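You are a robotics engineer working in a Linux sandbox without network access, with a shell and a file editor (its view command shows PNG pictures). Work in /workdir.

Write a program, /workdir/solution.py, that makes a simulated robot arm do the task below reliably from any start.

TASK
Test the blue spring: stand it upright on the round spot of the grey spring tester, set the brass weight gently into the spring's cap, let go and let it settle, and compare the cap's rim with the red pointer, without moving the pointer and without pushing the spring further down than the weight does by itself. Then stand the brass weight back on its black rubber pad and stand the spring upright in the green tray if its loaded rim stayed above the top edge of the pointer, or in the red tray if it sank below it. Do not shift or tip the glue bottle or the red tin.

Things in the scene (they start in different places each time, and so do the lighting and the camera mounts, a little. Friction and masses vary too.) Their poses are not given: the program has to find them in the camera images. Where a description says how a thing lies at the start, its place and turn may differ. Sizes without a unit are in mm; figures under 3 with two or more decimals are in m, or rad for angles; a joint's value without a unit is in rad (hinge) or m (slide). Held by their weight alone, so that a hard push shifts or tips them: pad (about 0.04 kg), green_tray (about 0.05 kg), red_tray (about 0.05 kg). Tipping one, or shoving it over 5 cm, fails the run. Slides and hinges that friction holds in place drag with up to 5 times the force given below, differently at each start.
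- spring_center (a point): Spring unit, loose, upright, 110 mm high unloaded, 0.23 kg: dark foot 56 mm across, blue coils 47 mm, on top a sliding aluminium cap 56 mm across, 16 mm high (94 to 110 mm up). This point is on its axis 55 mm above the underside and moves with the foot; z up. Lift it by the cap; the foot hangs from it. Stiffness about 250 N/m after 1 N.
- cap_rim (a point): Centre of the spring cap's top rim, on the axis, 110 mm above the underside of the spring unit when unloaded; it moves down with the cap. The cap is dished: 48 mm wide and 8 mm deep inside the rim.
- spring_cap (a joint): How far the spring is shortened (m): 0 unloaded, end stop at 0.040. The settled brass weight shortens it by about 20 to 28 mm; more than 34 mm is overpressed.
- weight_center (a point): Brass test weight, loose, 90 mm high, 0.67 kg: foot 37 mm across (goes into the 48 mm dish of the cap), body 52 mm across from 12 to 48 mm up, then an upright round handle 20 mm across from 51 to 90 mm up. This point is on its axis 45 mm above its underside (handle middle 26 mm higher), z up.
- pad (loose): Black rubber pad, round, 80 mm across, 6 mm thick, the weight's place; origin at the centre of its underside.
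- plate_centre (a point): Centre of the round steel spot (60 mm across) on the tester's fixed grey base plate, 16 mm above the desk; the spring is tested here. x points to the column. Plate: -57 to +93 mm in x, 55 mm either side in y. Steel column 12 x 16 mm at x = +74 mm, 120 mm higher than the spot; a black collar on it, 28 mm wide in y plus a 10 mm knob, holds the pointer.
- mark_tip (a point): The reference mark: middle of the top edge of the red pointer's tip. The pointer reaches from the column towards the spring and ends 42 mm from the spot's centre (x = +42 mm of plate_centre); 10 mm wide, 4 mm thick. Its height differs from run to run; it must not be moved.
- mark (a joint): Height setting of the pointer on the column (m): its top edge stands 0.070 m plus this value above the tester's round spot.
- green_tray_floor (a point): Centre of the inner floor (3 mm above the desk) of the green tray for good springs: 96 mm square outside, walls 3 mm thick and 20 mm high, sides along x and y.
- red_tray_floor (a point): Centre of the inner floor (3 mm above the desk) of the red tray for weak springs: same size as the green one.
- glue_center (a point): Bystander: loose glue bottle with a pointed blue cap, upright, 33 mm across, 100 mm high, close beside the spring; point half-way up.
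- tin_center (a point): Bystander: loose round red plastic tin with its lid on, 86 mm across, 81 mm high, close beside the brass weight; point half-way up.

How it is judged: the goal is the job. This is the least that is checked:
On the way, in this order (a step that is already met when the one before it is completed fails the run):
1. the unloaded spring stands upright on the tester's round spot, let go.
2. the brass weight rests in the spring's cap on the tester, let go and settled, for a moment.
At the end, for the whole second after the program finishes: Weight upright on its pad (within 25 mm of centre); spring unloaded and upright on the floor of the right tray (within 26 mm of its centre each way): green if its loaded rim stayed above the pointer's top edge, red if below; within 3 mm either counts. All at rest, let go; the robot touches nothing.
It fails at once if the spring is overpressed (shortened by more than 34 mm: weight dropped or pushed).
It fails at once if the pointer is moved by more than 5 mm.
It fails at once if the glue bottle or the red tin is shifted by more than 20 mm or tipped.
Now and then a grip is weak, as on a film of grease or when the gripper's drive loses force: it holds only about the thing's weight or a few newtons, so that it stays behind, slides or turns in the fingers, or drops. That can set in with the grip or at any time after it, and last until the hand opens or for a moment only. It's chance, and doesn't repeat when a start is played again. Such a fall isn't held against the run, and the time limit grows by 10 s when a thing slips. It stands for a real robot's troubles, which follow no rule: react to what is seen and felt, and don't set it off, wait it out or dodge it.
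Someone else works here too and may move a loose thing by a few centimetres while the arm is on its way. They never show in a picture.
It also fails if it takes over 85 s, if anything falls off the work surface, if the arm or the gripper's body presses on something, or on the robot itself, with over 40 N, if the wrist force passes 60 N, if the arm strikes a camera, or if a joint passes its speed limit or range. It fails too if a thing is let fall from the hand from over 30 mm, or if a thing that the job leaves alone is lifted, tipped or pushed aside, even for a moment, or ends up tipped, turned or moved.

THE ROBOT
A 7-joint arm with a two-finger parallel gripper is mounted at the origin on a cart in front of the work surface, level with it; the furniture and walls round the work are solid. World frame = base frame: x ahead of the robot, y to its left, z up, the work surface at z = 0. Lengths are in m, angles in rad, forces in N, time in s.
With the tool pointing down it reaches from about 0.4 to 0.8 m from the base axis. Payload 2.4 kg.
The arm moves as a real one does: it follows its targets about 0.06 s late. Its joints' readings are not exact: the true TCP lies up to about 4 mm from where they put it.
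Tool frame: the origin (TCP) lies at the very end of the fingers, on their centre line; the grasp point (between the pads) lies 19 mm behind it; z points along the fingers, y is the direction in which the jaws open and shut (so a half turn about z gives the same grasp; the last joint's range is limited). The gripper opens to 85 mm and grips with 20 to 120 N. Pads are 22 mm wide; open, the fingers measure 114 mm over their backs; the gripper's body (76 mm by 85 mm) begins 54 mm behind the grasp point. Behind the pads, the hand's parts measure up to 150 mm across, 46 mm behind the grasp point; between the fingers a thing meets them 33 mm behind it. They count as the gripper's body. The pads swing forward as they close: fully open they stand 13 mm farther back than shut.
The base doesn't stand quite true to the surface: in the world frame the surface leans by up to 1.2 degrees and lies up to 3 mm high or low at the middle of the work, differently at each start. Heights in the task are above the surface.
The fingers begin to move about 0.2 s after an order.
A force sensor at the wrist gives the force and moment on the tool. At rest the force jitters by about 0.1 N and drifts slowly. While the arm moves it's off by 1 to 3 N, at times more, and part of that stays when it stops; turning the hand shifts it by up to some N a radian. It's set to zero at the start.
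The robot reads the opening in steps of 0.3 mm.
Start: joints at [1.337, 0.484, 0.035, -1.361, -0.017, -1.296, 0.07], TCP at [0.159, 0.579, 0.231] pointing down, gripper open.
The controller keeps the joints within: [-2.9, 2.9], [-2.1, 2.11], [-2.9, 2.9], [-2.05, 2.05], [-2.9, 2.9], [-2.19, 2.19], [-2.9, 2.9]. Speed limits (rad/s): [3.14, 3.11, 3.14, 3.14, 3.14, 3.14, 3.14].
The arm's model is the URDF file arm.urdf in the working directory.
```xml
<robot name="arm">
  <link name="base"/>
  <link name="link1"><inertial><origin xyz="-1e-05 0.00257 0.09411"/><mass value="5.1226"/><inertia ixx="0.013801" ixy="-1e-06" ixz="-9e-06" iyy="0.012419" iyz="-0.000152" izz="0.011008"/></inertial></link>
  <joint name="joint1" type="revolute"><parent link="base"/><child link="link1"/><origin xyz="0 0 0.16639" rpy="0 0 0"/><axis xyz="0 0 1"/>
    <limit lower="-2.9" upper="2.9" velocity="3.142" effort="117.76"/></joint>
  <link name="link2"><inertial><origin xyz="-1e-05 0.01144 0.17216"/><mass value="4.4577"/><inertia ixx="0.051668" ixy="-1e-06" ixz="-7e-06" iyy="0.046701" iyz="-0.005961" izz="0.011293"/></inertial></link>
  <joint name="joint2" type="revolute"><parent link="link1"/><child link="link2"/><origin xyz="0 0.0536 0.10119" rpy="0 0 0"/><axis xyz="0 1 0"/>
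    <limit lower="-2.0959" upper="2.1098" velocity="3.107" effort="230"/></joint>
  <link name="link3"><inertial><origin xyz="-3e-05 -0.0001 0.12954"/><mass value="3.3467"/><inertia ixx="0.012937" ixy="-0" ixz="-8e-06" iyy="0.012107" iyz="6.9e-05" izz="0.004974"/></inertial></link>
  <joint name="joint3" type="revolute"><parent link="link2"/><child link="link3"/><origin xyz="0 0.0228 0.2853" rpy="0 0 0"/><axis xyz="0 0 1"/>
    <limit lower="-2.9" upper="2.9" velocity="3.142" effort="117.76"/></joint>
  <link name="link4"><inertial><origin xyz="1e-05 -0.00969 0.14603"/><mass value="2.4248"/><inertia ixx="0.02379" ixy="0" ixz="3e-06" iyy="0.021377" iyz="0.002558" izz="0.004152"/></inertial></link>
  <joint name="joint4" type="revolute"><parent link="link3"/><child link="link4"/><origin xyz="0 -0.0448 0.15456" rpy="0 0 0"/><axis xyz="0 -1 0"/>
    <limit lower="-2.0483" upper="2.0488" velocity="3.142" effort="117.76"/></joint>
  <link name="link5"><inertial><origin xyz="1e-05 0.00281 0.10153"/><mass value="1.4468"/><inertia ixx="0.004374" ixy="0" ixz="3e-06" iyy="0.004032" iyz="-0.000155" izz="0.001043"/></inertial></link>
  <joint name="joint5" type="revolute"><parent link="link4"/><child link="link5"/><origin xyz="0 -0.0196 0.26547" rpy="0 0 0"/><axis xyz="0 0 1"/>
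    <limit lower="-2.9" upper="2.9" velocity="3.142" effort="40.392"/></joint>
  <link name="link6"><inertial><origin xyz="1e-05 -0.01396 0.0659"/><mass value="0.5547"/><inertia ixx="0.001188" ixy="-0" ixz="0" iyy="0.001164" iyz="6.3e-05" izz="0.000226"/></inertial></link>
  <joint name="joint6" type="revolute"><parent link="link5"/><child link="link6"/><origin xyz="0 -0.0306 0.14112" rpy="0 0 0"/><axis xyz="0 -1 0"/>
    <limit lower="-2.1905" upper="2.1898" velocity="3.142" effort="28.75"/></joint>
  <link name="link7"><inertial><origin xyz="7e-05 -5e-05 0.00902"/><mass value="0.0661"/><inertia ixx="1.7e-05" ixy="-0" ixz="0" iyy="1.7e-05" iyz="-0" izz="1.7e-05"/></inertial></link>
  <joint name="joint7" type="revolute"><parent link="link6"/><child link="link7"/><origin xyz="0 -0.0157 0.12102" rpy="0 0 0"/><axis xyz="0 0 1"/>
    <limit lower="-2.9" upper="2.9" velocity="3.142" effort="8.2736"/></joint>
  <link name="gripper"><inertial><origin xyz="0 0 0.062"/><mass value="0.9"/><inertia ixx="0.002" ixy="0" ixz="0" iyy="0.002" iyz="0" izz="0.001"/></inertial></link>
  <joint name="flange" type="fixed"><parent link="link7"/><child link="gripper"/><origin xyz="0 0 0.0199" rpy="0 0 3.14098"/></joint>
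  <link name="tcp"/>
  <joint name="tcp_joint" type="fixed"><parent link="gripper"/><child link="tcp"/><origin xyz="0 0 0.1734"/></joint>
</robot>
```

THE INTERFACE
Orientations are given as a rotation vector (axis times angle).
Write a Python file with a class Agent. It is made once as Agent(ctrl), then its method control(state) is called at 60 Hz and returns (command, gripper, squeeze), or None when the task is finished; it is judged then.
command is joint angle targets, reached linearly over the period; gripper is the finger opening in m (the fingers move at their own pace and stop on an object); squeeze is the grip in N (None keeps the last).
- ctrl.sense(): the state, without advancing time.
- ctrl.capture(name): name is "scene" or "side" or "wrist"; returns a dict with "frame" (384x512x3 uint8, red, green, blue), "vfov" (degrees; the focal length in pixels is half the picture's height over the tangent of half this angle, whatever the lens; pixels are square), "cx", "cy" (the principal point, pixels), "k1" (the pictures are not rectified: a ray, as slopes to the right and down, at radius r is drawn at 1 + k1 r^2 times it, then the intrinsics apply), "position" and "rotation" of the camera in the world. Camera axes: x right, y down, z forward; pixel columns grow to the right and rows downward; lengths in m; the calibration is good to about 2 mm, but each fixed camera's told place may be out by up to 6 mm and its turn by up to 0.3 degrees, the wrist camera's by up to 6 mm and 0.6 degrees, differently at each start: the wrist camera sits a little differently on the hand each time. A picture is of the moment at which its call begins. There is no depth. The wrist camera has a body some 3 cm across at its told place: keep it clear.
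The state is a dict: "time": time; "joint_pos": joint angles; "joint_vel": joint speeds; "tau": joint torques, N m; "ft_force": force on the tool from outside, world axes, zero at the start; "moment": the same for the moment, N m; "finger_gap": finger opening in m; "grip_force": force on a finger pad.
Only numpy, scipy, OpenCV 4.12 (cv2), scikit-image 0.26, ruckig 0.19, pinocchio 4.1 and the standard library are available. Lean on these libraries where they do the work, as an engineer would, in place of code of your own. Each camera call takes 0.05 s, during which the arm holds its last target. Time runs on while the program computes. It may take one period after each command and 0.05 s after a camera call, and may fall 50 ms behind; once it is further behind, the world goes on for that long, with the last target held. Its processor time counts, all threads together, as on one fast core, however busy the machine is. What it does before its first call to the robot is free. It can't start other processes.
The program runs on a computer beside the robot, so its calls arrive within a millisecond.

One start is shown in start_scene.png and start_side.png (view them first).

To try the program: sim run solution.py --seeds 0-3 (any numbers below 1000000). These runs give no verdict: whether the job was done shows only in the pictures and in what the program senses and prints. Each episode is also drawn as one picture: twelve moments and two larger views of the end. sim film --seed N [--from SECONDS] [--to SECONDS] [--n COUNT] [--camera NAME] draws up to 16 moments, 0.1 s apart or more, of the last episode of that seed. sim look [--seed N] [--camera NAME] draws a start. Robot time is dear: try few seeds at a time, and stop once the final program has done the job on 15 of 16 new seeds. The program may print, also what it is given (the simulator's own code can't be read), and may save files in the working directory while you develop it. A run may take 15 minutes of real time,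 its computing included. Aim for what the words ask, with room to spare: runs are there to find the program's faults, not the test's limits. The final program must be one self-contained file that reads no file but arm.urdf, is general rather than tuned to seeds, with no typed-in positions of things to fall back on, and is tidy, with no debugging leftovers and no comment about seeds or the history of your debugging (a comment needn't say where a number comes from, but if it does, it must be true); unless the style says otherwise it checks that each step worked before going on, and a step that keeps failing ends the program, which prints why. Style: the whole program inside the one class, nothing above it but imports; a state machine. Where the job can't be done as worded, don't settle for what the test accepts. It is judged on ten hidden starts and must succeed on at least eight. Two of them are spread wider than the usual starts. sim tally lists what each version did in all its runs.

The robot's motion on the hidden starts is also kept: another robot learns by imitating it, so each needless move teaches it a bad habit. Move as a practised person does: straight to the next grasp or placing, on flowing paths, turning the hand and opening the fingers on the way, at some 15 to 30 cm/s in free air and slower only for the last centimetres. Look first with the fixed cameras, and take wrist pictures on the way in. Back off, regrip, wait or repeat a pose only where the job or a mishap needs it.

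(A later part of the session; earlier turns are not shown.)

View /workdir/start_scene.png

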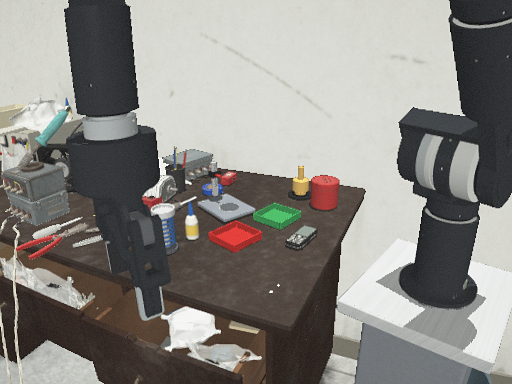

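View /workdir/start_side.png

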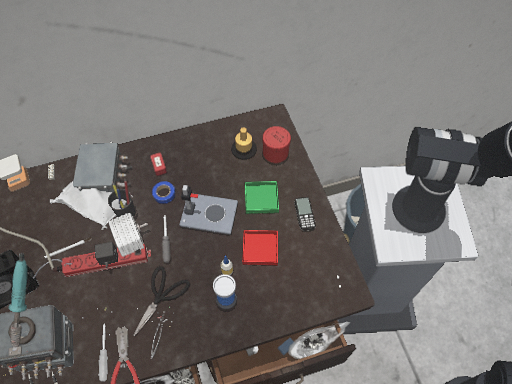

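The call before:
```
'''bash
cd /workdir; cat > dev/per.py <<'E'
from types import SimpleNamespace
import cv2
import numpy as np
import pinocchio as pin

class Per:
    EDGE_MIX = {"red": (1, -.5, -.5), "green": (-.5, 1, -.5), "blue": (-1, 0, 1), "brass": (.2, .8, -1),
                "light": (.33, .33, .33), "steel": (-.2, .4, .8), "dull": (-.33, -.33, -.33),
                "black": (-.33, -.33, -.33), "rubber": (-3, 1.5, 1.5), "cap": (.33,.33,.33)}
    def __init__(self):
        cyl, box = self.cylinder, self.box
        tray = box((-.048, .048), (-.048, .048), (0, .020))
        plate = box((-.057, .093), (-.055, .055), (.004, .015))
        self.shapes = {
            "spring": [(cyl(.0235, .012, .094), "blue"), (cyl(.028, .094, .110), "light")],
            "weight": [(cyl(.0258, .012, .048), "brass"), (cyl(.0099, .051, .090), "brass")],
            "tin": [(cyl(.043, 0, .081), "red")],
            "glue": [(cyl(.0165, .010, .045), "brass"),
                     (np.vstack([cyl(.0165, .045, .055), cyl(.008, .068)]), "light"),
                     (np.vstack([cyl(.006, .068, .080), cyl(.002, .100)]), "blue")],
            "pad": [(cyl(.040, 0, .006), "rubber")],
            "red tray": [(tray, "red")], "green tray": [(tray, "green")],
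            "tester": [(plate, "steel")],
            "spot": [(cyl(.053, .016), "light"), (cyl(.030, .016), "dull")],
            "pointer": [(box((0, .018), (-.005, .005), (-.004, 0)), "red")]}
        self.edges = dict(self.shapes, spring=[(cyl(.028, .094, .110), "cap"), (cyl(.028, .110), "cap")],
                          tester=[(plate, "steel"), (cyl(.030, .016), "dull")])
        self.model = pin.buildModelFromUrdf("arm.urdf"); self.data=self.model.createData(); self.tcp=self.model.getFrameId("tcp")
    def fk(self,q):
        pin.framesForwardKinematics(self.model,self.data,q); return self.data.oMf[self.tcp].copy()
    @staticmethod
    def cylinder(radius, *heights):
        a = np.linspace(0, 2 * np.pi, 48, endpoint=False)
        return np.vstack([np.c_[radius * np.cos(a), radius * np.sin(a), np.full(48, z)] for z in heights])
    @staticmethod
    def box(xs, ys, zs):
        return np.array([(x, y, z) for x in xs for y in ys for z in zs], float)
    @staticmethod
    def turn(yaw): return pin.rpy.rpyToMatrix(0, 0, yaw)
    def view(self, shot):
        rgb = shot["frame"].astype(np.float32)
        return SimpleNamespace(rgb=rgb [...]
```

View /workdir/pics/m.png

```text
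side tester [ 520.1 -108.8   -0. ] [  0.   -0.  -11.4] 0.5743243243243243
[-4.5  0.3  1.5] 0.7854077253218884
2 to spring m0 spring sc 0.69 sup 0.87 n 209 [ 638.2 -295.8   -0. ] [ 637.3 -300.4   -9.4] -0.0 34ms 
2 to spring m0 glue sc 0.62 sup 0.49 n 77 [ 566.3 -323.2   -0. ] [ 564.  -325.3   -4.4] -0.0 33ms 
3 to spring m0 spring sc 0.74 sup 0.86 n 207 [ 639.5 -298.4   -0. ] [ 637.  -299.3  -10.1] -0.0 28ms 
3 to spring m0 glue sc 0.17 sup 0.33 n 19 [ 565.5 -321.5    0. ] [ 563.7 -325.8    1.3] -0.0 38ms 
4 to spring m0 spring sc 0.78 sup 0.91 n 212 [ 638.4 -296.6   -0. ] [ 637.8 -298.2   -8.3] 0.0 38ms 
4 to spring m0 glue sc 0.42 sup 0.41 n 74 [ 569.6 -326.7    0. ] [ 568.1 -326.8   -2.9] 0.0 31ms 
6 to spring  spring sc 0.79 sup 0.97 n 232 [ 637.9 -295.9   -0. ] [ 637.3 -297.    -8.3] -0.0 29ms 
6 to spring  glue sc 0.41 sup 0.39 n 71 [ 566.7 -327.     0. ] [ 567.9 -327.    -3.4] 0.0 34ms 
7 to spring  spring sc 0.80 sup 0.96 n 231 [ 639.  -296.2   -0. ] [ 637.  -296.9   -8.5] 0.0 41ms 
7 to spring  glue sc 0.32 sup 0.24 n 46 [ 568.4 -326.5   -0. ] [ 569.6 -326.1   -2.4] 0.0 39ms 
8 close spring  spring sc 0.80 sup 0.93 n 140 [ 637.6 -295.6   -0. ] [ 636.8 -296.7   -8.3] -0.0 36ms 
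8 close spring  glue sc 0.06 sup 0.10 n 24 [ 606.1 -323.4   -0. ] [ 607.  -323.9   -0.3] 0.0 43ms 
9 close spring  spring sc 0.86 sup 0.98 n 79 [ 635.4 -295.2   -7.7] [ 636.  -295.7  -10.1] 0.0 36ms ('tool', array([-0.9, -0.4, 84.3]))
10 to tester m1 spring sc 0.84 sup 0.94 n 76 [ 580.8 -240.1  126.6] [ 581.7 -240.5  124.1] 0.0 35ms ('tool', array([-0.7, -0.4, 84.5]))
10 to tester m1 tester sc 0.85 sup 0.58 n 123 [ 508.1 -114.3   -0. ] [ 506.5 -112.5  -10. ] -11.4 47ms 
11 to tester  spring sc 0.88 sup 0.97 n 77 [ 519.1 -172.9  127.4] [ 519.9 -173.1  124.8] 0.0 36ms ('tool', array([-1. , -0.5, 84.5]))
11 to tester  tester sc 0.87 sup 0.51 n 105 [ 511.4 -114.4   -0. ] [ 510.  -114.7   -8. ] -11.7 31ms 
13 to tester  spring sc 0.90 sup 0.97 n 78 [ 510.6 -117.1  128.4] [ 511.1 -117.2  126. ] 0.0 35ms ('tool', array([-1. , -0.7, 84.4]))
13 to tester  tester sc 0.81 sup 0.52 n 77 [ 509.2 -113.4   -0. ] [ 506.3 -114.6   -6.8] -11.6 27ms 
14 to tester  spring sc 0.88 sup 0.93 n 74 [ 509.7 -118.9   30.2] [ 510.5 -118.9   27.8] 0.0 36ms ('tool', array([-0.8, -0.6, 84.4]))
14 to tester  tester sc 0.74 sup 0.53 n 80 [ 510.6 -113.8   -0. ] [ 509.3 -114.9   -6.5] -11.6 35ms 
15 set spring  spring sc 0.87 sup 0.88 n 136 [ 510.3 -118.7   10. ] [ 511.5 -118.6   10.8] 0.0 43ms 
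16 to weight  spring sc 0.87 sup 0.94 n 226 [ 510.8 -119.8   10. ] [ 512.4 -118.6   11.2] -0.0 31ms 
17 to weight m2 weight sc 0.80 sup 0.99 n 149 [436.2 244.4   6. ] [437.2 244.4   6.4] -0.0 28ms 
17 to weight m2 tin sc 0.86 sup 0.75 n 46 [330.8 251.   -0. ] [328.8 252.5  -2.9] 0.0 26ms 
17 to weight m2 spring sc 0.85 sup 0.87 n 144 [ 509.9 -124.4   10. ] [ 510.2 -119.2   12. ] -0.0 38ms 
18 to weight m2 weight sc 0.81 sup 0.99 n 135 [437.1 244.9   6. ] [436.9 244.1   6.9] -0.0 30ms 
18 to weight m2 tin sc 0.29 sup 0.81 n 38 [331.  251.8  -0. ] [326.9 252.2  -4.5] 0.0 20ms 
18 to weight m2 spring sc 0.15 sup 0.00 n 0 [ 509.7 -125.5   10. ] [ 509.7 -125.5   10. ] 0.0 53ms 
19 to weight m2 weight sc 0.87 sup 1.00 n 129 [436.7 243.6   6. ] [436.4 243.8   7. ] 0.0 33ms 
19 to weight m2 tin sc 0.76 sup 0.95 n 59 [327.8 250.2  -0. ] [325.7 250.5  -6. ] -0.0 20ms 
20 to weight  weight sc 0.92 sup 0.98 n 123 [436.5 242.3   6. ] [436.2 242.8   6.2] -0.0 23ms 
20 to weight  tin sc 0.77 sup 0.93 n 39 [330.6 246.4  -0. ] [329.1 247.2  -0.7] 0.0 17ms 
20 to weight  pad sc 0.33 sup 0.68 n 81 [443.6 242.3   0. ] [436.2 244.4  -2.7] 0.0 27ms 
21 to weight  weight sc 0.85 sup 0.89 n 120 [436.4 243.7   6. ] [436.1 243.2   6.1] -0.0 30ms 
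21 to weight  tin sc 0.65 sup 0.76 n 28 [329.9 247.9  -0. ] [328.4 248.   -1.3] -0.0 23ms 
21 to weight  pad sc 0.34 sup 0.74 n 89 [439.8 243.3   0. ] [436.4 244.6  -1.7] 0.0 30ms 
22 close weight  weight sc 0.86 sup 0.90 n 117 [436.4 242.9   6. ] [435.6 243.3   5.4] 0.0 32ms 
22 close weight  tin sc 0.14 sup 0.07 n 1 [327.3 229.7  -0. ] [325.7 229.6   0.8] -0.0 24ms 
22 close weight  pad sc 0.36 sup 0.69 n 82 [438.2 244.5   0. ] [436.2 245.   -1.9] 0.0 24ms 
23 close weight  weight sc 0.72 sup 1.00 n 59 [435.5 243.3   5.2] [436.5 243.6   8.1] -0.0 28ms ('tool', array([ 1. , -0.2, 53.1]))
24 to cap m0 weight sc 0.72 sup 1.00 n 57 [481.8  12.8 158.4] [482.5  13.7 161.1] 0.0 31ms ('tool', array([ 1. , -0.3, 53.3]))
24 to cap m0 spring sc 0.89 sup 0.89 n 204 [ 512.3 -123.6   10. ] [ 512.7 -120.7   11.8] -0.0 33ms 
25 to cap m0 weight sc 0.82 sup 0.93 n 53 [491.1 -44.8 158.5] [492.1 -45.4 159.8] 0.0 29ms ('tool', array([ 0.5, -0.6, 54.7]))
25 to cap m0 spring sc 0.84 sup 0.88 n 204 [ 511.6 -121.6   10. ] [ 512.7 -120.6   10.6] 0.0 33ms 
26 to cap  weight sc 0.77 sup 0.89 n 51 [ 510.4 -117.   158.2] [ 512.1 -117.3  161.5] 0.0 31ms ('tool', array([ 0.9, -0.3, 52.7]))
28 to cap  weight sc 0.74 sup 0.93 n 53 [ 510.7 -117.4  115.4] [ 511.9 -117.9  117.4] 0.0 28ms ('tool', array([ 0.5, -0.4, 54. ]))
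29 set weight  weight sc 0.74 sup 0.96 n 55 [ 511.9 -118.5   89.2] [ 511.9 -117.9   91. ] 0.0 33ms ('tool', array([ 0.5, -0.4, 54.1]))
33 to pad m2 weight sc 0.77 sup 1.00 n 56 [467.8  90.1 158.6] [469.3  89.2 162.6] -0.0 29ms ('tool', array([ 1. , -0.3, 52. ]))
33 to pad m2 spring sc 0.92 sup 0.94 n 217 [ 509.8 -122.5   10. ] [ 511.2 -119.4   12.3] -0.0 47ms 
33 to pad m2 pad sc 0.93 sup 0.94 n 113 [437.7 244.5   0. ] [436.8 247.2  -4.7] -0.0 31ms 
34 to pad m2 weight sc 0.78 sup 1.00 n 57 [455.6 158.6 158.6] [456.9 157.5 162.7] 0.0 26ms ('tool', array([ 1. , -0.3, 51.9]))
34 to pad m2 spring sc 0.80 sup 0.98 n 107 [ 510.  -124.6   10. ] [ 509.3 -123.9    8.6] -0.0 50ms 
34 to pad m2 pad sc 0.93 sup 0.93 n 112 [438.3 245.4   0. ] [436.6 245.9  -3.8] 0.0 22ms 
35 to pad m2 weight sc 0.81 sup 1.00 n 57 [445.1 218.6 158.6] [446.  218.9 162.4] 0.0 27ms ('tool', array([ 0.9, -0.2, 52.3]))
35 to pad m2 pad sc 0.89 sup 0.97 n 88 [438.1 243.3   0. ] [436.9 244.5  -1.1] -0.0 21ms 
36 to pad  weight sc 0.74 sup 1.00 n 62 [434.9 242.7  48.6] [435.9 243.   52.4] -0.0 26ms ('tool', array([ 1. , -0.3, 52.2]))
36 to pad  pad sc 0.78 sup 0.99 n 79 [437.9 243.5   0. ] [436.3 244.7  -2. ] -0.0 23ms 
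37 to spring2 m0 spring sc 0.86 sup 0.93 n 210 [ 512.  -123.1   10. ] [ 512.5 -121.2   11.7] 0.0 35ms 
38 to spring2 m0 spring sc 0.86 sup 0.91 n 124 [ 511.5 -121.2   10. ] [ 511.8 -122.8    8.3] 0.0 34ms 
39 to spring2 m0 spring sc 0.85 sup 0.87 n 197 [ 510.7 -119.8   10. ] [ 512.7 -119.4   11.6] -0.0 31ms 
40 to spring2  spring sc 0.88 sup 0.94 n 225 [ 510.8 -119.8   10. ] [ 512.3 -118.6   11. ] -0.0 30ms 
41 to tray m0 spring sc 0.90 sup 0.95 n 73 [ 511.  -119.9   79. ] [ 511.8 -118.9   80.6] 0.0 35ms ('tool', array([-1.3, -1.3, 80.5]))
41 to tray m0 tester sc 0.78 sup 0.50 n 76 [ 512.2 -114.3   -0. ] [ 509.6 -115.1   -6.7] -11.6 33ms 
41 to tray m0 green tray sc 0.14 sup 1.00 n 16 [ 413.3 -159.5    0. ] [ 413.3 -159.8    0. ] -2.8 23ms 
42 to tray m0 spring sc 0.89 sup 0.85 n 66 [ 476.2 -131.5   55.2] [ 477.1 -131.9   55.8] -0.0 35ms ('tool', array([-0.9, -0.3, 81.4]))
42 to tray m0 tester sc 0.81 sup 0.43 n 83 [ 509.2 -114.    -0. ] [ 508.8 -115.2   -6.6] -11.9 34ms 
42 to tray m0 green tray sc 0.02 sup 0.00 n 0 [ 393.3 -164.6    0. ] [ 393.3 -164.6    0. ] 0.0 14ms 
43 to tray m0 spring sc 0.84 sup 0.90 n 71 [ 418.1 -154.6   56.6] [ 419.8 -154.7   57.2] -0.0 35ms ('tool', array([-1. , -0.8, 81.4]))
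43 to tray m0 green tray sc 0.63 sup 0.93 n 70 [ 393.8 -161.1    0. ] [ 393.7 -159.8   -3.8] -3.1 20ms 
44 to tray  spring sc 0.86 sup 0.94 n 73 [ 394.9 -163.9   57.6] [ 396.3 -164.3   58.9] -0.0 35ms ('tool', array([-1.1, -0.8, 80.7]))
44 to tray  green tray sc 0.79 sup 0.97 n 85 [ 394.7 -160.7    0. ] [ 391.  -159.5   -3.7] -3.0 20ms 
side tester [560.6 -97.5  -0. ] [ 0.   0.  12.7] 0.6351351351351351
[-2.6 -4.5 -0.6] 0.7606837606837606
2 to spring m0 spring sc 0.04 sup 0.00 n 0 [ 622.1 -199.    -0. ] [ 622.1 -199.    -0. ] 0.0 27ms 
2 to spring m0 glue sc 0.00 sup 0.00 n 0 [ 605.9 -257.7    0. ] [ 605.9 -257.7    0. ] 0.0 26ms 
3 to spring m0 spring sc 0.70 sup 0.91 n 68 [ 624.4 -198.2    0. ] [ 624.8 -197.4   -2.3] 0.0 22ms 
3 to spring m0 glue sc 0.07 sup 0.21 n 18 [ 610.1 -249.1    0. ] [ 609.4 -244.9   -2.2] 0.0 25ms 
4 to spring m0 spring sc 0.83 sup 0.97 n 233 [ 622.9 -199.4    0. ] [ 624.5 -199.2   -5.3] -0.0 26ms 
4 to spring m0 glue sc 0.38 sup 0.36 n 66 [ 619.2 -277.5    0. ] [ 619.3 -276.3   -2.1] 0.0 24ms 
6 to spring  spring sc 0.81 sup 0.97 n 234 [ 623.1 -200.    -0. ] [ 624.4 -199.4   -5.8] -0.0 22ms 
6 to spring  glue sc 0.58 sup 0.41 n 75 [ 619.2 -277.7    0. ] [ 618.9 -279.7   -3. ] -0.0 22ms 
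7 to spring  spring sc 0.85 sup 1.00 n 240 [ 623.7 -197.9   -0. ] [ 624.4 -199.4   -5.7] -0.0 28ms 
7 to spring  glue sc 0.36 sup 0.27 n 51 [ 619.4 -275.8    0. ] [ 619.3 -276.4   -3. ] 0.0 27ms 
8 close spring  spring sc 0.86 sup 0.96 n 160 [ 625.  -198.8   -0. ] [ 624.4 -199.5   -5.8] 0.0 29ms 
8 close spring  glue sc 0.06 sup 0.11 n 23 [ 630.3 -249.9    0. ] [ 631.2 -250.9   -2. ] 0.0 28ms 
9 close spring  spring sc 0.87 sup 0.95 n 78 [ 623.6 -200.5   -4.9] [ 623.9 -200.6   -8.4] -0.0 34ms ('tool', array([-1.4, -0.8, 85.5]))
10 to tester m1 spring sc 0.86 sup 0.96 n 78 [ 623.5 -199.1  128.2] [ 623.8 -200.3  125.1] -0.0 28ms ('tool', array([-1.2, -0.7, 85.1]))
10 to tester m1 tester sc 0.86 sup 0.53 n 120 [559.1 -90.7  -0. ] [558.1 -90.1  -6.4] 13.0 31ms 
11 to tester  spring sc 0.86 sup 0.96 n 77 [ 556.4 -163.2  128.2] [ 556.9 -163.2  125.4] -0.0 24ms ('tool', array([-1.2, -0.7, 84.9]))
11 to tester  tester sc 0.81 sup 0.48 n 106 [558.1 -89.4  -0. ] [557.7 -89.9  -7.5] 13.2 23ms 
13 to tester  spring sc 0.83 sup 0.95 n 76 [ 519.1 -103.1  128.4] [ 519.5 -103.1  125.3] 0.0 24ms ('tool', array([-1.2, -0.8, 85. ]))
13 to tester  tester sc 0.75 sup 0.45 n 89 [557.8 -88.6  -0. ] [558.  -90.3  -7.8] 13.3 20ms 
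14 to tester  spring sc 0.86 sup 0.93 n 74 [ 518.9 -103.    31.3] [ 519.5 -103.1   28.4] -0.0 30ms ('tool', array([-1.2, -0.6, 84.8]))
14 to tester  tester sc 0.66 sup 0.58 n 108 [557.7 -86.7  -0. ] [555.5 -90.7  -7.4] 13.3 23ms 
15 set spring  spring sc 0.86 sup 0.94 n 154 [ 518.8 -103.3   12. ] [ 519.8 -102.8   12. ] 0.0 28ms 
16 to weight  spring sc 0.81 sup 0.97 n 233 [ 518.2 -103.6   12. ] [ 519.9 -102.7   11.9] 0.0 22ms 
17 to weight m2 weight sc 0.88 sup 0.77 n 111 [587.3 219.5   6. ] [585.8 223.5   0.9] -0.0 20ms 
17 to weight m2 tin sc 0.86 sup 0.81 n 66 [482.1 230.   -0. ] [476.8 234.3 -12.4] -0.0 15ms 
17 to weight m2 spring sc 0.01 sup 0.00 n 0 [ 557.8 -107.8   12. ] [ 557.8 -107.8   12. ] 0.0 29ms 
18 to weight m2 weight sc 0.90 sup 0.84 n 111 [587.4 221.6   6. ] [585.6 223.7   0.2] 0.0 18ms 
18 to weight m2 tin sc 0.82 sup 0.75 n 56 [483.7 227.7  -0. ] [476.7 231.6 -11.2] 0.0 15ms 
18 to weight m2 spring sc 0.76 sup 0.85 n 189 [ 518.7 -105.7   12. ] [ 519.6 -103.8   12.5] -0.0 32ms 
19 to weight m2 weight sc 0.88 sup 0.88 n 110 [586.7 222.    6. ] [585.6 223.4  -0.8] -0.0 24ms 
19 to weight m2 tin sc 0.85 sup 0.75 n 46 [482.9 228.7  -0. ] [479.5 228.6  -4.5] 0.0 18ms 
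20 to weight  weight sc 0.89 sup 0.84 n 103 [589.  222.2   6. ] [585.7 223.3  -0.7] 0.0 17ms 
20 to weight  tin sc 0.82 sup 0.80 n 37 [480.9 227.   -0. ] [481.1 227.2  -1.6] 0.0 13ms 
20 to weight  pad sc 0.06 sup 0.08 n 10 [624.9 237.4   0. ] [621.6 237.7   1.6] -0.0 16ms 
21 to weight  weight sc 0.89 sup 0.81 n 109 [589.  222.5   6. ] [585.8 223.2  -0.7] 0.0 17ms 
21 to weight  tin sc 0.63 sup 0.94 n 32 [481.8 226.   -0. ] [481.6 226.4  -0.6] 0.0 14ms 
21 to weight  pad sc 0.07 sup 0.74 n 89 [591.  215.1   0. ] [584.5 217.3  -5.3] 0.0 17ms 
22 close weight  weight sc 0.78 sup 0.86 n 113 [589.  221.7   6. ] [586.  223.2   0. ] -0.0 31ms 
22 close weight  tin sc 0.14 sup 0.07 n 1 [486.9 202.9  -0. ] [487.  195.5  -0.9] -0.0 23ms 
22 close weight  pad sc 0.11 sup 0.15 n 12 [544.3 279.9   0. ] [546.  277.9  -0.5] 0.0 25ms 
23 close weight  weight sc 0.66 sup 1.00 n 65 [585.1 224.8  -1.3] [586.9 223.2   3.5] 0.0 29ms ('tool', array([ 1.7, -0.1, 51.2]))
24 to cap m0 weight sc 0.80 sup 0.98 n 64 [545.7  29.5 158.6] [547.9  29.5 162.9] -0.0 27ms ('tool', array([ 1.6, -0.1, 51.7]))
24 to cap m0 spring sc 0.45 sup 0.70 n 28 [ 519.2 -105.2   12. ] [ 519.3 -104.2   11.5] 0.0 47ms 
25 to cap m0 weight sc 0.79 sup 1.00 n 64 [536.  -29.3 158.5] [537.9 -28.9 162.6] -0.0 28ms ('tool', array([ 1.4, -0.3, 51.9]))
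25 to cap m0 spring sc 0.56 sup 0.70 n 37 [ 517.2 -103.3   12. ] [ 520.1 -103.    11. ] 0.0 31ms 
26 to cap  weight sc 0.81 sup 0.72 n 47 [ 518.2 -102.1  158.7] [ 519.7 -102.   160.6] -0.0 27ms ('tool', array([ 0.6, -0.3, 54.1]))
28 to cap  weight sc 0.81 sup 0.80 n 51 [ 517.7 -103.7  118.6] [ 519.9 -101.7  120.5] -0.0 32ms ('tool', array([ 0.6, -0.4, 54.1]))
29 set weight  weight sc 0.81 sup 0.86 n 55 [ 517.9 -103.8   92.9] [ 520.1 -101.5   95.5] -0.0 32ms ('tool', array([ 0.9, -0.4, 53.4]))
33 to pad m2 weight sc 0.82 sup 1.00 n 64 [552.5  71.  158.5] [554.8  71.  161.1] 0.0 28ms ('tool', array([ 1.9, -0.4, 53.4]))
33 to pad m2 spring sc 0.71 sup 0.92 n 85 [ 518.2 -104.3   12. ] [ 519.1 -105.2   10.1] -0.0 38ms 
33 to pad m2 pad sc 0.90 sup 1.00 n 120 [584.9 214.8   0. ] [583.6 218.1  -7.6] 0.0 25ms 
34 to pad m2 weight sc 0.83 sup 0.95 n 62 [564.2 140.  158.5] [566.4 139.3 161.3] -0.0 22ms ('tool', array([ 1.9, -0.3, 53.2]))
34 to pad m2 spring sc 0.78 sup 0.93 n 191 [ 519.4 -104.3   12. ] [ 519.6 -103.9   12. ] -0.0 39ms 
34 to pad m2 pad sc 0.90 sup 0.98 n 118 [586.5 216.4   0. ] [583.9 217.7  -6.8] -0.0 21ms 
35 to pad m2 weight sc 0.83 sup 1.00 n 63 [575.  201.8 158.3] [576.8 200.7 160.6] -0.0 27ms ('tool', array([ 1.6, -0.4, 53.7]))
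35 to pad m2 pad sc 0.76 sup 0.99 n 107 [586.3 216.8   0. ] [584.2 217.7  -6.6] -0.0 21ms 
36 to pad  weight sc 0.83 sup 1.00 n 66 [583.7 224.   42.4] [585.5 222.7  45.1] 0.0 24ms ('tool', array([ 1.8, -0.4, 53.3]))
36 to pad  pad sc 0.67 sup 0.97 n 78 [585.  217.1   0. ] [584.7 217.5  -5.6] 0.0 21ms 
37 to spring2 m0 spring sc 0.08 sup 0.00 n 0 [ 516.6 -106.    12. ] [ 516.6 -106.    12. ] 0.0 22ms 
38 to spring2 m0 spring sc 0.72 sup 0.87 n 77 [ 519.  -104.2   12. ] [ 518.5 -104.2   10.2] -0.0 30ms 
39 to spring2 m0 spring sc 0.83 sup 0.91 n 218 [ 517.9 -103.5   12. ] [ 519.7 -102.8   12.5] -0.0 27ms 
40 to spring2  spring sc 0.81 sup 0.98 n 235 [ 518.2 -103.6   12. ] [ 519.9 -102.7   12. ] -0.0 29ms 
41 to tray m0 spring sc 0.85 sup 0.94 n 74 [ 520.5 -103.5   78.7] [ 520.2 -103.9   77.3] -0.0 43ms ('tool', array([-1.7, -1.3, 83.4]))
41 to tray m0 tester sc 0.69 sup 0.50 n 96 [558.7 -87.6  -0. ] [555.4 -90.8  -7.6] 13.3 26ms 
41 to tray m0 green tray sc 0.63 sup 1.00 n 47 [ 402.8 -162.6    0. ] [ 404.  -161.3    1.7] 1.5 16ms 
42 to tray m0 spring sc 0.87 sup 0.88 n 70 [ 475.1 -126.4   56.4] [ 475.1 -127.3   53.5] 0.0 43ms ('tool', array([-2. , -0.6, 84.9]))
42 to tray m0 tester sc 0.72 sup 0.43 n 98 [555.7 -88.5  -0. ] [557.8 -89.2  -8.2] 13.3 43ms 
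42 to tray m0 green tray sc 0.11 sup 1.00 n 17 [ 402.3 -161.1    0. ] [ 402.5 -161.2   -0. ] 2.1 17ms 
43 to tray m0 spring sc 0.87 sup 0.79 n 63 [ 422.7 -152.1   56.6] [ 422.6 -152.4   54.3] 0.0 27ms ('tool', array([-1.4, -0.9, 84.3]))
43 to tray m0 green tray sc 0.71 sup 1.00 n 68 [ 403.  -159.6    0. ] [ 402.9 -160.3   -0.1] 1.2 13ms 
44 to tray  spring sc 0.86 sup 0.88 n 71 [ 402.5 -164.6   57.8] [ 401.9 -164.8   55.3] -0.0 37ms ('tool', array([-1.9, -1. , 84.4]))
44 to tray  green tray sc 0.81 sup 1.00 n 92 [ 404.  -159.6    0. ] [ 402.8 -160.    -0.1] 1.2 19ms 
side tester [581.8 -69.3   0. ] [  0.    0.  -13.9] 0.5231788079470199
[-3.3  1.4 -1.7] 0.75
2 to spring m0 spring sc 0.93 sup 1.00 n 240 [553.7 321.4  -0. ] [553.8 321.5  -0.9] -0.0 35ms 
2 to spring m0 glue sc 0.81 sup 0.53 n 149 [637.7 340.5   0. ] [638.4 339.9   0.5] -0.0 36ms 
3 to spring m0 spring sc 0.92 sup 0.97 n 234 [552.3 322.9  -0. ] [552.8 322.9   1. ] -0.0 17ms 
3 to spring m0 glue sc 0.79 sup 0.45 n 109 [637.4 340.    0. ] [638.  340.4  -0.8] -0.0 27ms 
4 to spring m0 spring sc 0.83 sup 0.99 n 238 [551.4 324.5  -0. ] [552.4 323.4   1.7] -0.0 27ms 
4 to spring m0 glue sc 0.50 sup 0.60 n 116 [638.1 341.4   0. ] [637.  341.2  -9.1] 0.0 25ms 
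6 to spring  spring sc 0.85 sup 0.96 n 231 [549.5 324.4  -0. ] [552.1 323.6   1.7] 0.0 26ms 
6 to spring  glue sc 0.40 sup 0.50 n 93 [636.4 342.3   0. ] [637.  341.3  -9.8] 0.0 18ms 
7 to spring  spring sc 0.87 sup 0.97 n 232 [550.  324.5  -0. ] [552.1 323.5   2. ] 0.0 31ms 
7 to spring  glue sc 0.38 sup 0.51 n 110 [635.5 339.5   0. ] [637.1 341.2 -10.2] 0.0 19ms 
8 close spring  spring sc 0.86 sup 0.94 n 155 [550.7 323.6   0. ] [552.1 323.1   2.2] 0.0 34ms 
8 close spring  glue sc 0.38 sup 0.49 n 130 [636.4 342.2   0. ] [637.3 341.1 -10.2] -0.0 25ms 
9 close spring  spring sc 0.86 sup 0.94 n 75 [550.9 324.3   2.1] [550.8 323.8  -0.5] -0.0 38ms ('tool', array([-1.5, -0.7, 84.7]))
10 to tester m1 spring sc 0.86 sup 0.93 n 75 [570.9  99.7 127. ] [569.6  98.4 122.8] 0.0 31ms ('tool', array([-1.8, -0.7, 86.2]))
10 to tester m1 tester sc 0.93 sup 0.58 n 112 [583.  -68.3   0. ] [581.4 -76.  -11.6] -13.4 48ms 
11 to tester  spring sc 0.87 sup 0.96 n 77 [580.1   6.1 127.4] [580.1   5.4 124.1] 0.0 36ms ('tool', array([-1.7, -0.6, 85.3]))
11 to tester  tester sc 0.78 sup 0.53 n 76 [581.8 -69.3   0. ] [581.1 -72.2  -9. ] -13.7 27ms 
13 to tester  spring sc 0.90 sup 0.96 n 76 [576.7 -70.6 128.3] [576.8 -71.  125.7] 0.0 37ms ('tool', array([-1.5, -0.7, 84.6]))
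13 to tester  tester sc 0.80 sup 0.55 n 85 [580.  -67.5   0. ] [580.7 -69.   -3.5] -13.3 31ms 
14 to tester  spring sc 0.88 sup 0.95 n 75 [576.  -69.5  31. ] [576.3 -70.2  28.5] 0.0 28ms ('tool', array([-1.5, -0.5, 84.6]))
14 to tester  tester sc 0.74 sup 0.50 n 78 [581.9 -66.6   0. ] [581.3 -69.3  -2.6] -13.4 25ms 
15 set spring  spring sc 0.88 sup 0.94 n 145 [575.  -70.6  12. ] [577.2 -70.6  14. ] -0.0 30ms 
16 to weight  spring sc 0.88 sup 0.95 n 228 [575.6 -70.1  12. ] [576.8 -70.2  12.9] 0.0 26ms 
17 to weight m2 weight sc 0.46 sup 1.00 n 36 [ 529.1 -270.     6. ] [ 529.3 -269.9    5.4] -0.0 18ms 
17 to weight m2 tin sc 0.15 sup 1.00 n 14 [ 426.  -250.7    0. ] [ 428.2 -251.9   -0.6] -0.0 11ms 
17 to weight m2 spring sc 0.78 sup 0.95 n 228 [575.3 -68.4  12. ] [577.2 -69.   14.2] 0.0 26ms 
18 to weight m2 weight sc 0.91 sup 0.94 n 85 [ 528.5 -270.9    6. ] [ 529.3 -270.2    5.1] -0.0 20ms 
18 to weight m2 tin sc 0.63 sup 0.97 n 32 [ 428.8 -250.3   -0. ] [ 427.8 -250.6   -0.3] 0.0 12ms 
18 to weight m2 spring sc 0.88 sup 0.88 n 211 [576.3 -64.9  12. ] [577.4 -68.2  15.5] 0.0 29ms 
19 to weight m2 weight sc 0.90 sup 0.92 n 114 [ 529.8 -269.6    6. ] [ 528.6 -270.6    1.9] -0.0 18ms 
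19 to weight m2 tin sc 0.82 sup 0.80 n 49 [ 427.7 -249.6   -0. ] [ 423.7 -247.    -5.2] -0.0 15ms 
20 to weight  weight sc 0.91 sup 0.92 n 112 [ 529.7 -270.1    6. ] [ 528.7 -270.3    2. ] 0.0 17ms 
20 to weight  tin sc 0.85 sup 0.69 n 50 [ 424.7 -246.9   -0. ] [ 424.4 -246.5   -4.4] 0.0 13ms 
20 to weight  pad sc 0.31 sup 0.70 n 84 [ 530.6 -272.3    0. ] [ 525.7 -270.7   -4.5] 0.0 15ms 
21 to weight  weight sc 0.91 sup 0.83 n 113 [ 530.7 -271.6    6. ] [ 528.5 -270.7    1.6] 0.0 17ms 
21 to weight  tin sc 0.68 sup 0.74 n 37 [ 425.2 -246.6    0. ] [ 422.2 -245.8   -6.7] 0.0 15ms 
21 to weight  pad sc 0.32 sup 0.68 n 81 [ 530.1 -272.     0. ] [ 525.5 -270.9   -4.9] -0.0 17ms 
22 close weight  weight sc 0.90 sup 0.72 n 98 [ 529.8 -271.8    6. ] [ 528.4 -271.     2. ] 0.0 23ms 
22 close weight  tin sc 0.15 sup 0.52 n 13 [ 425.7 -246.2   -0. ] [ 425.3 -247.1   -0.9] -0.0 17ms 
22 close weight  pad sc 0.34 sup 0.64 n 74 [ 533.7 -272.6    0. ] [ 525.7 -271.2   -3.9] 0.0 21ms 
23 close weight  weight sc 0.84 sup 1.00 n 58 [ 527.9 -270.9    1.4] [ 529.3 -270.4    4.7] 0.0 26ms ('tool', array([ 1.3, -0.5, 52.8]))
24 to cap m0 weight sc 0.84 sup 1.00 n 57 [ 544.8 -199.9  158.5] [ 546.2 -199.   162.4] 0.0 19ms ('tool', array([ 1.6, -0.5, 52. ]))
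24 to cap m0 spring sc 0.84 sup 0.97 n 233 [576.6 -64.8  12. ] [577.4 -68.   16. ] 0.0 22ms 
25 to cap m0 weight sc 0.84 sup 1.00 n 58 [ 558.4 -141.3  158.6] [ 560.3 -141.5  162.1] -0.0 22ms ('tool', array([ 1.5, -0.6, 52.5]))
25 to cap m0 spring sc 0.78 sup 0.90 n 217 [576.3 -66.8  12. ] [577.1 -68.5  15. ] 0.0 24ms 
26 to cap  weight sc 0.83 sup 1.00 n 57 [577.7 -71.2 159.1] [578.1 -69.9 162.9] 0.0 17ms ('tool', array([ 1.3, -0.6, 52.1]))
28 to cap  weight sc 0.83 sup 1.00 n 57 [576.9 -68.6 118.3] [577.9 -68.7 120.4] 0.0 21ms ('tool', array([ 0.7, -0.8, 53.9]))
29 set weight  weight sc 0.83 sup 1.00 n 58 [576.3 -68.6  91.6] [577.3 -68.7  93.3] 0.0 17ms ('tool', array([ 0.6, -0.9, 54.3]))
33 to pad m2 weight sc 0.82 sup 1.00 n 56 [ 565.8 -116.9  159.3] [ 566.4 -115.8  164.8] 0.0 20ms ('tool', array([ 1. , -0.6, 50.5]))
33 to pad m2 spring sc 0.73 sup 0.90 n 216 [574.3 -67.9  12. ] [576.9 -68.8  13.9] 0.0 27ms 
33 to pad m2 pad sc 0.93 sup 1.00 n 90 [ 526. -270.    0.] [ 524.  -273.7   -7.2] 0.0 25ms 
34 to pad m2 weight sc 0.82 sup 0.98 n 55 [ 547.8 -186.7  158.5] [ 548.6 -185.8  164. ] 0.0 18ms ('tool', array([ 1.1, -0.6, 50.5]))
34 to pad m2 spring sc 0.82 sup 0.96 n 230 [576.3 -64.9  12. ] [577.2 -68.2  15.5] -0.0 21ms 
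34 to pad m2 pad sc 0.90 sup 0.94 n 108 [ 528.8 -268.9    0. ] [ 524.2 -272.2   -8.1] -0.0 20ms 
35 to pad m2 weight sc 0.82 sup 1.00 n 56 [ 532.5 -247.9  158.5] [ 533.3 -247.2  163.5] -0.0 26ms ('tool', array([ 0.9, -0.6, 50.9]))
35 to pad m2 pad sc 0.90 sup 0.96 n 98 [ 528.8 -269.7    0. ] [ 525.5 -270.5   -5.6] 0.0 15ms 
36 to pad  weight sc 0.83 sup 1.00 n 56 [ 524.8 -269.4   44.9] [ 527.5 -269.    49.4] -0.0 17ms ('tool', array([ 0.8, -0.6, 51.5]))
36 to pad  pad sc 0.77 sup 0.97 n 78 [ 528.  -271.9    0. ] [ 525.7 -270.9   -4.5] 0.0 16ms 
37 to spring2 m0 spring sc 0.82 sup 0.78 n 109 [575.5 -63.6  12. ] [577.5 -67.9  15.5] 0.0 24ms 
38 to spring2 m0 spring sc 0.84 sup 0.96 n 231 [576.1 -65.9  12. ] [577.4 -68.6  15.5] 0.0 18ms 
39 to spring2 m0 spring sc 0.80 sup 0.94 n 226 [574.8 -68.5  12. ] [577.2 -69.3  13.6] -0.0 21ms 
40 to spring2  spring sc 0.86 sup 0.96 n 230 [575.6 -70.1  12. ] [576.9 -70.1  13.1] 0.0 23ms 
41 to tray m0 spring sc 0.90 sup 0.96 n 74 [542.3 -29.4  55.3] [543.5 -29.7  55.6] 0.0 24ms ('tool', array([-1.8, -0.4, 81.7]))
41 to tray m0 tester sc 0.83 sup 0.52 n 110 [582.3 -66.4   0. ] [582.1 -70.3  -7.3] -13.5 24ms 
41 to tray m0 green tray sc 0.96 sup 0.99 n 119 [461.9 108.1   0. ] [465.2 106.5   4.1] 1.0 15ms 
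42 to tray m0 spring sc 0.87 sup 0.82 n 64 [510.7  31.3  56.7] [511.2  30.9  56.7] 0.0 23ms ('tool', array([-2.3, -0.6, 82.1]))
42 to tray m0 tester sc 0.93 sup 0.57 n 136 [581.1 -67.4   0. ] [579.7 -71.4  -9.9] -13.3 32ms 
42 to tray m0 green tray sc 0.92 sup 1.00 n 74 [464. 109.   0.] [465.6 106.4   4.1] 1.1 19ms 
43 to tray m0 spring sc 0.87 sup 0.97 n 75 [480.4  87.   56.8] [481.4  85.6  58. ] -0.0 34ms ('tool', array([-1.6, -0.8, 80.9]))
43 to tray m0 green tray sc 0.76 sup 0.99 n 68 [464.2 106.9   0. ] [465.7 106.8   2.6] 1.1 18ms 
44 to tray  spring sc 0.88 sup 0.95 n 73 [461.6 111.8  57.6] [462.2 110.3  58.6] -0.0 32ms ('tool', array([-2. , -0.7, 81. ]))
44 to tray  green tray sc 0.85 sup 1.00 n 93 [464.  106.9   0. ] [465.8 107.    2.1] 1.1 19ms
```

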